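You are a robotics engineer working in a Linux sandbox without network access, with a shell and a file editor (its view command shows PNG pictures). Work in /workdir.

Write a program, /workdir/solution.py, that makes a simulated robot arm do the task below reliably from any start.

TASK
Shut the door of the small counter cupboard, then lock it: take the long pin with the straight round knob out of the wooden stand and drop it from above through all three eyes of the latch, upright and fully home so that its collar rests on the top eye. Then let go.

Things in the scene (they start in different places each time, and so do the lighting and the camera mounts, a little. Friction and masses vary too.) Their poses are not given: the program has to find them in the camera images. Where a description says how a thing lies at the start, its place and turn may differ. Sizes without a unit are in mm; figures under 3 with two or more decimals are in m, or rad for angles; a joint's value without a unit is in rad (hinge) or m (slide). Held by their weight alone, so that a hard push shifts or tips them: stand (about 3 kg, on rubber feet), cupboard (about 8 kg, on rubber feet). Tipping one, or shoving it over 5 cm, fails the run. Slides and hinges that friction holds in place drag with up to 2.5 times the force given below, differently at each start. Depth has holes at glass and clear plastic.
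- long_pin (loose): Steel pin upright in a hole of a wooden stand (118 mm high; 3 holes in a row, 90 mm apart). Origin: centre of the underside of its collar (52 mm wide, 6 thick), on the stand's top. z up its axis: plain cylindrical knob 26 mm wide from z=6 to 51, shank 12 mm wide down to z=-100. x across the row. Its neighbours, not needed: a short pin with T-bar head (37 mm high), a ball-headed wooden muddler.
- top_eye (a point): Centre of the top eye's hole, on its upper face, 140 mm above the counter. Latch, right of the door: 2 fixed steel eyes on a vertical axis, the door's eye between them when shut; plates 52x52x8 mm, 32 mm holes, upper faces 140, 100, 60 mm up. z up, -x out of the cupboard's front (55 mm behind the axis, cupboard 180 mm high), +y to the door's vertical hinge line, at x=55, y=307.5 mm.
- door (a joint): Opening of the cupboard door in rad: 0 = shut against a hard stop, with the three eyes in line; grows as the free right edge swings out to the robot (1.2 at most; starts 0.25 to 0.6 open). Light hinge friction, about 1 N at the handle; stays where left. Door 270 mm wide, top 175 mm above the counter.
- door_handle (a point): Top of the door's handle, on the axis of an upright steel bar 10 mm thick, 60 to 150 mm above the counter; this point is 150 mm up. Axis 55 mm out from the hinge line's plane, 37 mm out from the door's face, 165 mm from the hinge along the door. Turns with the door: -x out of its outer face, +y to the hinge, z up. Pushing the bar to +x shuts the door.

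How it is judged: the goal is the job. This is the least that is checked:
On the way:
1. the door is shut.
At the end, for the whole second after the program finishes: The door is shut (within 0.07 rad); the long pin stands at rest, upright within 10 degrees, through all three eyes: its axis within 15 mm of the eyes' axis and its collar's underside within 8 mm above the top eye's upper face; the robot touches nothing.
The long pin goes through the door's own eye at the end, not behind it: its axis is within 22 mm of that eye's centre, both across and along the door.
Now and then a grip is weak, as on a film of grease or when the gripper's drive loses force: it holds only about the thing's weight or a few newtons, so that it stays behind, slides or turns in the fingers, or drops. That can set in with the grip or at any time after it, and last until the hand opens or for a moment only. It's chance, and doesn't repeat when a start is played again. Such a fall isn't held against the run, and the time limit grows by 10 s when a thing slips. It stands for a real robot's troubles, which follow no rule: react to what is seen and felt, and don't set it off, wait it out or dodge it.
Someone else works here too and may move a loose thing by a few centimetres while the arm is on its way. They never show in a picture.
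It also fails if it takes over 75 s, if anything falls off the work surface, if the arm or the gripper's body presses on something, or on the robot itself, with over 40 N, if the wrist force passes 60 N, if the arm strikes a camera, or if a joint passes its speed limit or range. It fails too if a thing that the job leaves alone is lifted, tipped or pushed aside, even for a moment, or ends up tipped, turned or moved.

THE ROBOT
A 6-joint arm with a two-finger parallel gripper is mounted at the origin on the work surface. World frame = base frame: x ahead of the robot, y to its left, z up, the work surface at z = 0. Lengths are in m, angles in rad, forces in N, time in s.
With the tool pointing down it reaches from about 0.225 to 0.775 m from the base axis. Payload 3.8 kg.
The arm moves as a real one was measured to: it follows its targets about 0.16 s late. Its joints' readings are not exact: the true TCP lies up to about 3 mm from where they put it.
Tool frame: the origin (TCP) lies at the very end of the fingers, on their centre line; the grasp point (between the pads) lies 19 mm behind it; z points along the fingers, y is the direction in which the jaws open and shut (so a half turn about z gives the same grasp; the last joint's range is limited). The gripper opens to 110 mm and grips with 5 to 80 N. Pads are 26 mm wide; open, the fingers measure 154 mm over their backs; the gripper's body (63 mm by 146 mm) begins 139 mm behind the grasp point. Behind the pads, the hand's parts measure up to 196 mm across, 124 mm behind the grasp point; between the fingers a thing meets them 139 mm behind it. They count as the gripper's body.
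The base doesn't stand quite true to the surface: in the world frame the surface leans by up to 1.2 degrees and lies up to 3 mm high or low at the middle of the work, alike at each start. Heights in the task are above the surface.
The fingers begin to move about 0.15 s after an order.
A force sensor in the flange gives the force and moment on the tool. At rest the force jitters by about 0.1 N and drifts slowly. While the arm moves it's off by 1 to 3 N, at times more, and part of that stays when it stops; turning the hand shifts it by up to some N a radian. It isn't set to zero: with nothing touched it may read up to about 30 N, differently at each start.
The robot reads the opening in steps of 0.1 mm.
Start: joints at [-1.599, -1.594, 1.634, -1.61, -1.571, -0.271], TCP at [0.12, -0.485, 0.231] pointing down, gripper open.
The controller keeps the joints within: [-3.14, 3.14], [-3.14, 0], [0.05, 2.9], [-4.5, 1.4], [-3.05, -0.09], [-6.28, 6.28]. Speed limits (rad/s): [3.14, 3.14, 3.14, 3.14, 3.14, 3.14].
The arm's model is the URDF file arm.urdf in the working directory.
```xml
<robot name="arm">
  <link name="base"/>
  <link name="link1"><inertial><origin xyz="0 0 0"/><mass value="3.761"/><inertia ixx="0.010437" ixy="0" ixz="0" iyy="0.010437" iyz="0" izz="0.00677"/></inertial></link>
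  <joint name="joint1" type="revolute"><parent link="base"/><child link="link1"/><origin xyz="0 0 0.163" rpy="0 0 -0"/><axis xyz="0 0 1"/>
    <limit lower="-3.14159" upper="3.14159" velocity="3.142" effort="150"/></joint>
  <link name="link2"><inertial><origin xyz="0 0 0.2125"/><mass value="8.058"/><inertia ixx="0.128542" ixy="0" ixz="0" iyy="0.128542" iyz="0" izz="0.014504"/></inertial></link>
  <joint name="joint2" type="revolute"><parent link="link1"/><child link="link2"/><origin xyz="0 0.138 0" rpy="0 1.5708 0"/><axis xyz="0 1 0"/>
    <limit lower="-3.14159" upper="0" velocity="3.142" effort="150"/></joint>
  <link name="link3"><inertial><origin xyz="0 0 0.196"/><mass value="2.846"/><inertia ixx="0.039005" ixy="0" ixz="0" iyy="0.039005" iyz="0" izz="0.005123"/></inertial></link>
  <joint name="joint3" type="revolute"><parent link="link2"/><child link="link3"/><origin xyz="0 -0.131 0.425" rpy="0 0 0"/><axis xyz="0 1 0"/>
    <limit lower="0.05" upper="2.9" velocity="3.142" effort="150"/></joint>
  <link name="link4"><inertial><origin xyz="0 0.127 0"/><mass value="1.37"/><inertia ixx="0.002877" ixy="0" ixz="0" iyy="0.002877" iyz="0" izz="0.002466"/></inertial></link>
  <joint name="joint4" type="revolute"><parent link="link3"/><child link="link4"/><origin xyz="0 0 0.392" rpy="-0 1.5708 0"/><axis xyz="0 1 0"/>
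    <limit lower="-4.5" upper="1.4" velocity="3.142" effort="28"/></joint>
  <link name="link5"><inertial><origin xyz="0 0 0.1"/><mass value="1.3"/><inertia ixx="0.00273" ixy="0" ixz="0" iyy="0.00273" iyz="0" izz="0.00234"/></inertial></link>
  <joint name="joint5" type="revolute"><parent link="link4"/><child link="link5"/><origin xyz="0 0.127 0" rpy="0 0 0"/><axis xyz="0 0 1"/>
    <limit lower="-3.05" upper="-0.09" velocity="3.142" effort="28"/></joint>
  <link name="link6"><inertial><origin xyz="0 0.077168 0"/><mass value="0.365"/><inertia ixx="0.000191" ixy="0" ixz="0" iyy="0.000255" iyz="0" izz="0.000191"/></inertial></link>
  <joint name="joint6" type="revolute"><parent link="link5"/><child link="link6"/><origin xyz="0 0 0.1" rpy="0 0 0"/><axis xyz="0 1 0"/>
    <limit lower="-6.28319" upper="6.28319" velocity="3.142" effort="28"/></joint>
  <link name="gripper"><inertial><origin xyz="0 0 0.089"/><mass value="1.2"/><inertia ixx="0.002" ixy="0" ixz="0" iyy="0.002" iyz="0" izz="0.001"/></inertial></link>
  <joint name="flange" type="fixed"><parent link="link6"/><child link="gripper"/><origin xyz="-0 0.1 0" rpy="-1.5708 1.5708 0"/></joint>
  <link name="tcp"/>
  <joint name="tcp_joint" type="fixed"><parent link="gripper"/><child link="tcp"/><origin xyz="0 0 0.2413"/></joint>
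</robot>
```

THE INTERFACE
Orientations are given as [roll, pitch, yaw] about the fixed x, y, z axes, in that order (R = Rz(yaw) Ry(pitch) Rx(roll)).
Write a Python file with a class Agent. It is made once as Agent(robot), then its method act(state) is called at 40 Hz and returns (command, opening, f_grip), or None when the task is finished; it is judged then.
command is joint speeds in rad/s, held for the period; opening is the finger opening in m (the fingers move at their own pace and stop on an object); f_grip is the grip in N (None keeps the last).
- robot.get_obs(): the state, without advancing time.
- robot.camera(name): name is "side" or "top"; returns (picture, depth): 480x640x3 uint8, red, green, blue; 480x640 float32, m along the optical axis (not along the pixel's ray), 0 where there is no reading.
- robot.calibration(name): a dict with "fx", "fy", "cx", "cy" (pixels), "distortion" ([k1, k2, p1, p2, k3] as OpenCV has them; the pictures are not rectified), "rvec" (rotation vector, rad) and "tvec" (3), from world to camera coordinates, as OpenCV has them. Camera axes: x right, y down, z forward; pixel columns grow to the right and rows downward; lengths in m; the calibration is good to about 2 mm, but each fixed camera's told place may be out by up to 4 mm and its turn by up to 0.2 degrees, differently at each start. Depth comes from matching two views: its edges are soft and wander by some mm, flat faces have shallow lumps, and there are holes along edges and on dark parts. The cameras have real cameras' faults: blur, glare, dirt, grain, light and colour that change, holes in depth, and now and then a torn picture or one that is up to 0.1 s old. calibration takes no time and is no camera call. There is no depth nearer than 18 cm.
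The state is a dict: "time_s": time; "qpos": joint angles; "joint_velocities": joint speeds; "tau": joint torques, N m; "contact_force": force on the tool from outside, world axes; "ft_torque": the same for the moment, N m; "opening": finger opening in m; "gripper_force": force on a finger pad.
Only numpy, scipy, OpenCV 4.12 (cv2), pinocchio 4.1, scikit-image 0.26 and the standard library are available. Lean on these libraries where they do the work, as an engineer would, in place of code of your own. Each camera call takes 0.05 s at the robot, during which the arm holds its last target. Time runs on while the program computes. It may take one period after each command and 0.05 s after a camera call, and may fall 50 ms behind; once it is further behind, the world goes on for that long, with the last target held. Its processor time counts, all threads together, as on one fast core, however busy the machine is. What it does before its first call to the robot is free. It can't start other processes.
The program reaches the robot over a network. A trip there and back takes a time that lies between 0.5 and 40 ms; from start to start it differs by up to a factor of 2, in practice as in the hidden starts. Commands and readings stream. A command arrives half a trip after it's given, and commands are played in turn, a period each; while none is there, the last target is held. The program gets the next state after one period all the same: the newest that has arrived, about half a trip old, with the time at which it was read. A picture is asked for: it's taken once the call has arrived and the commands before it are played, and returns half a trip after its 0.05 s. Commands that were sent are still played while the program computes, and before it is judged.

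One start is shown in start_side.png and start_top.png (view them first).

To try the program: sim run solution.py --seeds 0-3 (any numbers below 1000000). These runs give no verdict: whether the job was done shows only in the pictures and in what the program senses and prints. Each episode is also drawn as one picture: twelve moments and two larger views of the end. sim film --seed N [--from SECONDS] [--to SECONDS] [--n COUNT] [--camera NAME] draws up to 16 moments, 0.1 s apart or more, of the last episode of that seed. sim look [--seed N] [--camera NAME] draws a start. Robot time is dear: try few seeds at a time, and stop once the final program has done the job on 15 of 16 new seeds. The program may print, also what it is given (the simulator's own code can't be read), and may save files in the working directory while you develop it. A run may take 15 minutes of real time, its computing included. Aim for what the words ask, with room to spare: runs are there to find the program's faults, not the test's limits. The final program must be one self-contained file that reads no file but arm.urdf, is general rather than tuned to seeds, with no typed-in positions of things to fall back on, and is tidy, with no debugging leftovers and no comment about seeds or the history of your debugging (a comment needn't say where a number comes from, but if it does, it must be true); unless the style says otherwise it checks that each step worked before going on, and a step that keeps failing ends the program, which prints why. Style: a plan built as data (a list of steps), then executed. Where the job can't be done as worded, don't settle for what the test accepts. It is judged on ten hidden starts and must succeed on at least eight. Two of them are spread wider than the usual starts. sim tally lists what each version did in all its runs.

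View /workdir/start_side.png

View /workdir/start_top.png

```bash
cd /workdir; ls -la; sim --help; sim run --help; sim look --help; sim film --help; nproc; python3 -V; python3 -c "import matplotlib; print(matplotlib.__version__)"
```

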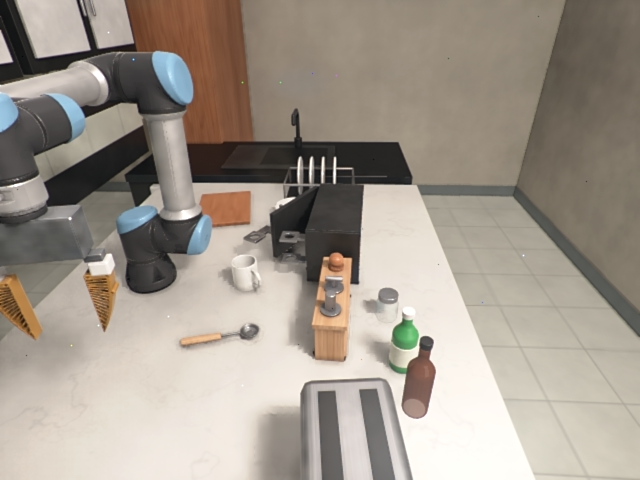

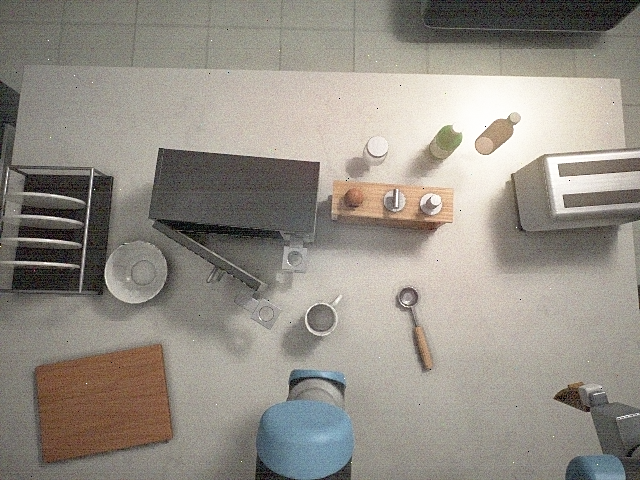

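```text
total 948
drwxr-xr-x  3 agent agent   4096 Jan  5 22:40 .
drwxr-xr-x 23 root  root    4096 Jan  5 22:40 ..
-rw-r--r--  1 agent agent   2853 Jan  1  1970 arm.urdf
drwxr-xr-x  2 agent agent   4096 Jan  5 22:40 pics
-rw-r--r--  1 agent agent 303473 Jan  1  1970 start_side.png
-rw-r--r--  1 agent agent 646715 Jan  1  1970 start_top.png
usage: sim [-h] {run,look,film,tally} ...

positional arguments:
  {run,look,film,tally}

options:
  -h, --help            show this help message and exit
usage: sim run [-h] [--seeds SEEDS] [--film] program

positional arguments:
  program

options:
  -h, --help     show this help message and exit
  --seeds SEEDS
  --film
usage: sim look [-h] [--seed SEED] [--camera CAMERA]

options:
  -h, --help       show this help message and exit
  --seed SEED
  --camera CAMERA
usage: sim film [-h] [--seed SEED] [--from START] [--to STOP] [--n N]
                [--camera CAMERA]

options:
  -h, --help       show this help message and exit
  --seed SEED
  --from START
  --to STOP
  --n N
  --camera CAMERA
4
Python 3.13.15
Traceback (most recent call last):
  File "<string>", line 1, in <module>
    import matplotlib; print(matplotlib.__version__)
    ^^^^^^^^^^^^^^^^^
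ModuleNotFoundError: No module named 'matplotlib'
```

```bash
cd /workdir; mkdir -p data; cat > grab.py <<'E'
import numpy as np, os, pickle, time
class Agent:
    def __init__(s, robot): s.r=robot
    def act(s, st):
        d={'st':st}
        for n in ('top','side'):
            d[n]=[s.r.camera(n) for _ in range(5)]
            d[n+'_cal']=s.r.calibration(n)
        f='data/g_%d.pkl'%time.time_ns()
        pickle.dump(d,open(f,'wb')); print(f); print(d['top_cal'],d['side_cal'],st)
        return None
E
time sim run grab.py --seeds 0-11; ls data pics
```

```text
seed 0: ran (1.97 s)
  peaks (forces smoothed over 0.04 s; joint_speed as a share of its limit): {'wrist_N': 0.02, 'joint_speed': 0.0}
  printed:
    data/g_1799213647217448622.pkl
    {'fx': 492.14, 'fy': 492.14, 'cx': 316.42, 'cy': 217.2, 'distortion': array([0., 0., 0., 0., 0.]), 'rvec': array([ 2.12963344, -2.13836442,  0.21722023]), 'tvec': array([0.01296101, 0.54976878, 1.15230632])} {'fx': 390.11, 'fy': 389.63, 'cx': 318.37, 'cy': 241.48, 'distortion': array([-5.351e-02,  6.217e-02,  3.000e-05,  8.800e-04, -2.040e-02]), 'rvec': array([ 2.14973086,  0.06659032, -0.02824348]), 'tvec': array([-0.54256375,  0.08081317,  1.2128279 ])} {'time_s': 0.0, 'qpos': array([-1.5993  , -1.594296,  1.633812, -1.610304, -1.5708  , -0.271308]), 'joint_velocities': array([ 0.00070995, -0.00038172, -0.00139024, -0.00086415, -0.00174665,
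           -0.00020636]), 'tau': array([ 3.51309125e-01, -2.41843418e+01, -2.45110618e+01, -2.78288829e+00,
            5.74778154e-03,  3.42905368e-03]), 'contact_force': array([ 3.16256452,  5.33668426, -8.89162809]), 'ft_torque': array([ 0.17898945, -0.19462595, -0.0518618 ]), 'gripper_force': 0.0, 'opening': 0.1105}
seed 1: ran (1.96 s)
  peaks (forces smoothed over 0.04 s; joint_speed as a share of its limit): {'wrist_N': 0.02, 'joint_speed': 0.0}
  printed:
    data/g_1799213647594979856.pkl
    {'fx': 492.14, 'fy': 492.14, 'cx': 316.42, 'cy': 217.2, 'distortion': array([0., 0., 0., 0., 0.]), 'rvec': array([ 2.10795044, -2.14739333,  0.22138788]), 'tvec': array([0.03356186, 0.54824626, 1.17290228])} {'fx': 390.11, 'fy': 389.63, 'cx': 318.37, 'cy': 241.48, 'distortion': array([-5.351e-02,  6.217e-02,  3.000e-05,  8.800e-04, -2.040e-02]), 'rvec': array([ 2.16357818,  0.02805067, -0.05181898]), 'tvec': array([-0.5367041 ,  0.10528894,  1.21053199])} {'time_s': 0.0, 'qpos': array([-1.5993  , -1.594296,  1.6338  , -1.610304, -1.5708  , -0.271296]), 'joint_velocities': array([-0.0002194 ,  0.00027341, -0.00119203, -0.00036076,  0.00083943,
            0.00096627]), 'tau': array([ 3.53131790e-01, -2.41953635e+01, -2.45069018e+01, -2.78164007e+00,
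            1.50356741e-02,  7.89408319e-03]), 'contact_force': array([ 0.58978962, -5.61648495, -2.30709594]), 'ft_torque': array([-0.05520586,  0.0071592 , -0.01037436]), 'gripper_force': 0.0, 'opening': 0.1105}
seed 2: ran (1.96 s)
  peaks (forces smoothed over 0.04 s; joint_speed as a share of its limit): {'wrist_N': 0.02, 'joint_speed': 0.0}
  printed:
    data/g_1799213647040265639.pkl
    {'fx': 492.14, 'fy': 492.14, 'cx': 316.42, 'cy': 217.2, 'distortion': array([0., 0., 0., 0., 0.]), 'rvec': array([ 2.16377641, -2.12296278,  0.24693578]), 'tvec': array([6.73767328e-04, 5.52731261e-01, 1.17766889e+00])} {'fx': 390.11, 'fy': 389.63, 'cx': 318.37, 'cy': 241.48, 'distortion': array([-5.351e-02,  6.217e-02,  3.000e-05,  8.800e-04, -2.040e-02]), 'rvec': array([ 2.18989003,  0.05783157, -0.01925687]), 'tvec': array([-0.55022106,  0.07373261,  1.21580098])} {'time_s': 0.0, 'qpos': array([-1.599288, -1.594296,  1.6338  , -1.610304, -1.5708  , -0.271296]), 'joint_velocities': array([-0.00038699, -0.00056566,  0.00081021,  0.00018006,  0.00018825,
           -0.00119454]), 'tau': array([ 3.51339320e-01, -2.42027723e+01, -2.45113902e+01, -2.78305584e+00,
            6.51044212e-03, -5.98740958e-03]), 'contact_force': array([-0.24308842, -1.70540672, -7.7713009 ]), 'ft_torque': array([-0.0026779 ,  0.11770795, -0.02403642]), 'gripper_force': 0.0, 'opening': 0.1105}
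seed 3: ran (1.99 s, 0.05 s of it while the program computed)
  peaks (forces smoothed over 0.04 s; joint_speed as a share of its limit): {'wrist_N': 0.02, 'joint_speed': 0.0}
  printed:
    data/g_1799213646641483636.pkl
    {'fx': 492.14, 'fy': 492.14, 'cx': 316.42, 'cy': 217.2, 'distortion': array([0., 0., 0., 0., 0.]), 'rvec': array([ 2.16873497, -2.11770701,  0.17623589]), 'tvec': array([0.02611818, 0.53154473, 1.19170056])} {'fx': 390.11, 'fy': 389.63, 'cx': 318.37, 'cy': 241.48, 'distortion': array([-5.351e-02,  6.217e-02,  3.000e-05,  8.800e-04, -2.040e-02]), 'rvec': array([ 2.15552943,  0.06046602, -0.02638365]), 'tvec': array([-0.5274977 ,  0.08836623,  1.19184586])} {'time_s': 0.0, 'qpos': array([-1.5993  , -1.594296,  1.6338  , -1.610304, -1.570788, -0.271296]), 'joint_velocities': array([-0.00060831,  0.00070798,  0.00010266,  0.00044758, -0.00089156,
           -0.00087894]), 'tau': array([ 3.44304576e-01, -2.42152200e+01, -2.45132838e+01, -2.77362621e+00,
            1.04766930e-02, -1.13830219e-03]), 'contact_force': array([2.67973597, 0.34410943, 0.94342133]), 'ft_torque': array([ 0.00261566, -0.03261484, -0.01484347]), 'gripper_force': 0.0, 'opening': 0.1105}
seed 4: ran (1.98 s)
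  peaks (forces smoothed over 0.04 s; joint_speed as a share of its limit): {'wrist_N': 0.02, 'joint_speed': 0.0}
  printed:
    data/g_1799213657857377332.pkl
    {'fx': 492.14, 'fy': 492.14, 'cx': 316.42, 'cy': 217.2, 'distortion': array([0., 0., 0., 0., 0.]), 'rvec': array([ 2.13560652, -2.10700991,  0.20816501]), 'tvec': array([0.0227362 , 0.55212505, 1.17590336])} {'fx': 390.11, 'fy': 389.63, 'cx': 318.37, 'cy': 241.48, 'distortion': array([-5.351e-02,  6.217e-02,  3.000e-05,  8.800e-04, -2.040e-02]), 'rvec': array([ 2.15850734,  0.10547303, -0.05956401]), 'tvec': array([-0.51160251,  0.07762055,  1.25987894])} {'time_s': 0.0, 'qpos': array([-1.5993  , -1.594296,  1.6338  , -1.610292, -1.5708  , -0.271296]), 'joint_velocities': array([-0.00010897,  0.00035474, -0.00042667, -0.00090471, -0.00124636,
            0.00011332]), 'tau': array([ 3.49873510e-01, -2.42092938e+01, -2.45133214e+01, -2.77972272e+00,
           -1.00629546e-03, -4.53240026e-03]), 'contact_force': array([-7.07172516, -0.91429731, -1.95352427]), 'ft_torque': array([-0.01126341,  0.22898566, -0.04691116]), 'gripper_force': 0.0, 'opening': 0.1105}
seed 5: ran (1.92 s)
  peaks (forces smoothed over 0.04 s; joint_speed as a share of its limit): {'wrist_N': 0.02, 'joint_speed': 0.0}
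  printed:
    data/g_1799213657712540781.pkl
    {'fx': 492.14, 'fy': 492.14, 'cx': 316.42, 'cy': 217.2, 'distortion': array([0., 0., 0., 0., 0.]), 'rvec': array([ 2.13078026, -2.1556373 ,  0.22993788]), 'tvec': array([0.01980229, 0.5408989 , 1.17010084])} {'fx': 390.11, 'fy': 389.63, 'cx': 318.37, 'cy': 241.48, 'distortion': array([-5.351e-02,  6.217e-02,  3.000e-05,  8.800e-04, -2.040e-02]), 'rvec': array([ 2.15072935,  0.02279639, -0.04682603]), 'tvec': array([-0.52711498,  0.12385041,  1.21037836])} {'time_s': 0.0, 'qpos': array([-1.5993  , -1.594296,  1.6338  , -1.610304, -1.5708  , -0.271308]), 'joint_velocities': array([ 0.0004031 ,  0.00145484, -0.00069961, -0.00150432, -0.00021188,
           -0.00022749]), 'tau': array([ 3.50704890e-01, -2.42246984e+01, -2.45217400e+01, -2.77584876e+00,
           -3.26216651e-03,  3.98010219e-03]), 'contact_force': array([ 0.91264059, -6.16473565, -1.31696649]), 'ft_torque': array([-0.35223505, -0.09643443,  0.19248753]), 'gripper_force': 0.0, 'opening': 0.1105}
seed 6: ran (1.99 s)
  peaks (forces smoothed over 0.04 s; joint_speed as a share of its limit): {'wrist_N': 0.02, 'joint_speed': 0.0}
  printed:
    data/g_1799213658009442579.pkl
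    {'fx': 492.14, 'fy': 492.14, 'cx': 316.42, 'cy': 217.2, 'distortion': array([0., 0., 0., 0., 0.]), 'rvec': array([ 2.15738519, -2.12847081,  0.19855568]), 'tvec': array([0.00199412, 0.55441468, 1.17249766])} {'fx': 390.11, 'fy': 389.63, 'cx': 318.37, 'cy': 241.48, 'distortion': array([-5.351e-02,  6.217e-02,  3.000e-05,  8.800e-04, -2.040e-02]), 'rvec': array([ 2.14189915,  0.10697884, -0.02845107]), 'tvec': array([-0.52670391,  0.08220864,  1.22813512])} {'time_s': 0.0, 'qpos': array([-1.5993  , -1.594308,  1.6338  , -1.610304, -1.5708  , -0.271296]), 'joint_velocities': array([-6.88601722e-04,  1.19518605e-03,  5.45960277e-05, -1.01082154e-03,
           -1.05661981e-03,  2.13586114e-04]), 'tau': array([ 3.47259907e-01, -2.42101809e+01, -2.45119463e+01, -2.77184614e+00,
            1.45543806e-02,  3.82542987e-03]), 'contact_force': array([-2.47946406,  7.33721351,  0.75543977]), 'ft_torque': array([0.2065011 , 0.03894552, 0.20750643]), 'gripper_force': 0.0, 'opening': 0.1105}
seed 7: ran (1.92 s)
  peaks (forces smoothed over 0.04 s; joint_speed as a share of its limit): {'wrist_N': 0.02, 'joint_speed': 0.0}
  printed:
    data/g_1799213658688871327.pkl
    {'fx': 492.14, 'fy': 492.14, 'cx': 316.42, 'cy': 217.2, 'distortion': array([0., 0., 0., 0., 0.]), 'rvec': array([ 2.1512168 , -2.08965307,  0.20951958]), 'tvec': array([0.02021471, 0.54674795, 1.15535958])} {'fx': 390.11, 'fy': 389.63, 'cx': 318.37, 'cy': 241.48, 'distortion': array([-5.351e-02,  6.217e-02,  3.000e-05,  8.800e-04, -2.040e-02]), 'rvec': array([ 2.16501644,  0.0272067 , -0.05371592]), 'tvec': array([-0.5169392 ,  0.09766976,  1.22981311])} {'time_s': 0.0, 'qpos': array([-1.5993  , -1.594296,  1.6338  , -1.610304, -1.5708  , -0.271308]), 'joint_velocities': array([-4.97993034e-04,  8.72687457e-05,  2.65975905e-05, -1.83797250e-04,
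            4.88287560e-04, -9.83190634e-04]), 'tau': array([ 3.49655264e-01, -2.42007045e+01, -2.45187589e+01, -2.76383045e+00,
            7.01614298e-05, -1.16217721e-02]), 'contact_force': array([ 1.58844422, -5.10889876,  0.477485  ]), 'ft_torque': array([-0.10244382, -0.03527569,  0.03241086]), 'gripper_force': 0.0, 'opening': 0.1105}
seed 8: ran (1.97 s)
  peaks (forces smoothed over 0.04 s; joint_speed as a share of its limit): {'wrist_N': 0.02, 'joint_speed': 0.0}
  printed:
    data/g_1799213668236058785.pkl
    {'fx': 492.14, 'fy': 492.14, 'cx': 316.42, 'cy': 217.2, 'distortion': array([0., 0., 0., 0., 0.]), 'rvec': array([ 2.18384181, -2.12498595,  0.22675169]), 'tvec': array([-0.01111178,  0.54867301,  1.17580353])} {'fx': 390.11, 'fy': 389.63, 'cx': 318.37, 'cy': 241.48, 'distortion': array([-5.351e-02,  6.217e-02,  3.000e-05,  8.800e-04, -2.040e-02]), 'rvec': array([ 2.16264479,  0.07132933, -0.04679965]), 'tvec': array([-0.53887039,  0.09959033,  1.24077319])} {'time_s': 0.0, 'qpos': array([-1.5993  , -1.594296,  1.633788, -1.610292, -1.5708  , -0.271296]), 'joint_velocities': array([-4.26587649e-04,  4.71898314e-04,  1.93650081e-05, -2.86549596e-04,
           -5.99067942e-04,  1.21503887e-04]), 'tau': array([ 3.48391951e-01, -2.42169402e+01, -2.45257538e+01, -2.76408575e+00,
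           -2.04729461e-03, -2.88726622e-03]), 'contact_force': array([-0.28724706, -0.20190055,  4.80644005]), 'ft_torque': array([-0.08865731,  0.03532719, -0.00105947]), 'gripper_force': 0.0, 'opening': 0.1105}
seed 9: ran (2.01 s)
  peaks (forces smoothed over 0.04 s; joint_speed as a share of its limit): {'wrist_N': 0.02, 'joint_speed': 0.0}
  printed:
    data/g_1799213668990314512.pkl
    {'fx': 492.14, 'fy': 492.14, 'cx': 316.42, 'cy': 217.2, 'distortion': array([0., 0., 0., 0., 0.]), 'rvec': array([ 2.10341405, -2.15522505,  0.22514912]), 'tvec': array([0.03074444, 0.55644963, 1.17523914])} {'fx': 390.11, 'fy': 389.63, 'cx': 318.37, 'cy': 241.48, 'distortion': array([-5.351e-02,  6.217e-02,  3.000e-05,  8.800e-04, -2.040e-02]), 'rvec': array([ 2.16475812,  0.09224669, -0.0271198 ]), 'tvec': array([-0.54759611,  0.07905108,  1.21908635])} {'time_s': 0.0, 'qpos': array([-1.599288, -1.594308,  1.633812, -1.610292, -1.5708  , -0.271296]), 'joint_velocities': array([-0.00092205, -0.00038881, -0.00044026, -0.00038929, -0.00039633,
           -0.00084881]), 'tau': array([ 3.44334778e-01, -2.42047029e+01, -2.45110773e+01, -2.78726935e+00,
           -1.74815653e-03,  1.10869823e-02]), 'contact_force': array([-2.72751559, -1.78733642, -3.51473227]), 'ft_torque': array([ 0.07406384, -0.0567395 , -0.03516948]), 'gripper_force': 0.0, 'opening': 0.1105}
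seed 10: ran (1.94 s)
  peaks (forces smoothed over 0.04 s; joint_speed as a share of its limit): {'wrist_N': 0.02, 'joint_speed': 0.0}
  printed:
    data/g_1799213669125084429.pkl
    {'fx': 492.14, 'fy': 492.14, 'cx': 316.42, 'cy': 217.2, 'distortion': array([0., 0., 0., 0., 0.]), 'rvec': array([ 2.18801409, -2.1303232 ,  0.18382237]), 'tvec': array([-0.00784539,  0.52849343,  1.20255063])} {'fx': 390.11, 'fy': 389.63, 'cx': 318.37, 'cy': 241.48, 'distortion': array([-5.351e-02,  6.217e-02,  3.000e-05,  8.800e-04, -2.040e-02]), 'rvec': array([ 2.17086798,  0.1039775 , -0.02890843]), 'tvec': array([-0.54512991,  0.07940974,  1.22987633])} {'time_s': 0.0, 'qpos': array([-1.5993  , -1.594296,  1.6338  , -1.610292, -1.5708  , -0.271308]), 'joint_velocities': array([ 0.00047396,  0.00043438,  0.0007897 , -0.00075769, -0.00029042,
           -0.00014171]), 'tau': array([ 3.44582331e-01, -2.42127505e+01, -2.45195862e+01, -2.77219360e+00,
            1.73122905e-02,  4.06250396e-04]), 'contact_force': array([2.15453495, 9.56287034, 5.57133822]), 'ft_torque': array([-0.29498188, -0.12738101,  0.3454581 ]), 'gripper_force': 0.0, 'opening': 0.1105}
seed 11: ran (2.01 s)
  peaks (forces smoothed over 0.04 s; joint_speed as a share of its limit): {'wrist_N': 0.02, 'joint_speed': 0.0}
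  printed:
    data/g_1799213669607218214.pkl
    {'fx': 492.14, 'fy': 492.14, 'cx': 316.42, 'cy': 217.2, 'distortion': array([0., 0., 0., 0., 0.]), 'rvec': array([ 2.12018755, -2.13329107,  0.19807578]), 'tvec': array([0.03675071, 0.54716468, 1.18547884])} {'fx': 390.11, 'fy': 389.63, 'cx': 318.37, 'cy': 241.48, 'distortion': array([-5.351e-02,  6.217e-02,  3.000e-05,  8.800e-04, -2.040e-02]), 'rvec': array([ 2.16564772,  0.08651169, -0.05605052]), 'tvec': array([-0.51453272,  0.09189823,  1.25270893])} {'time_s': 0.0, 'qpos': array([-1.599288, -1.594296,  1.6338  , -1.610316, -1.5708  , -0.271296]), 'joint_velocities': array([ 0.00059219, -0.00032018, -0.00124431, -0.00143901, -0.00082573,
           -0.00051096]), 'tau': array([ 3.43785869e-01, -2.42131900e+01, -2.45246869e+01, -2.76494717e+00,
            9.86099408e-03, -1.77042659e-02]), 'contact_force': array([-4.33188992,  2.95961102, -3.56996112]), 'ft_torque': array([-0.03835281, -0.04862647,  0.01342706]), 'gripper_force': 0.0, 'opening': 0.1105}
12 run
data:
g_1799213646641483636.pkl
g_1799213647040265639.pkl
g_1799213647217448622.pkl
g_1799213647594979856.pkl
g_1799213657712540781.pkl
g_1799213657857377332.pkl
g_1799213658009442579.pkl
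g_1799213658688871327.pkl
g_1799213668236058785.pkl
g_1799213668990314512.pkl
g_1799213669125084429.pkl
g_1799213669607218214.pkl

pics:

real	0m34.280s
user	0m0.017s
sys	0m0.021s
```

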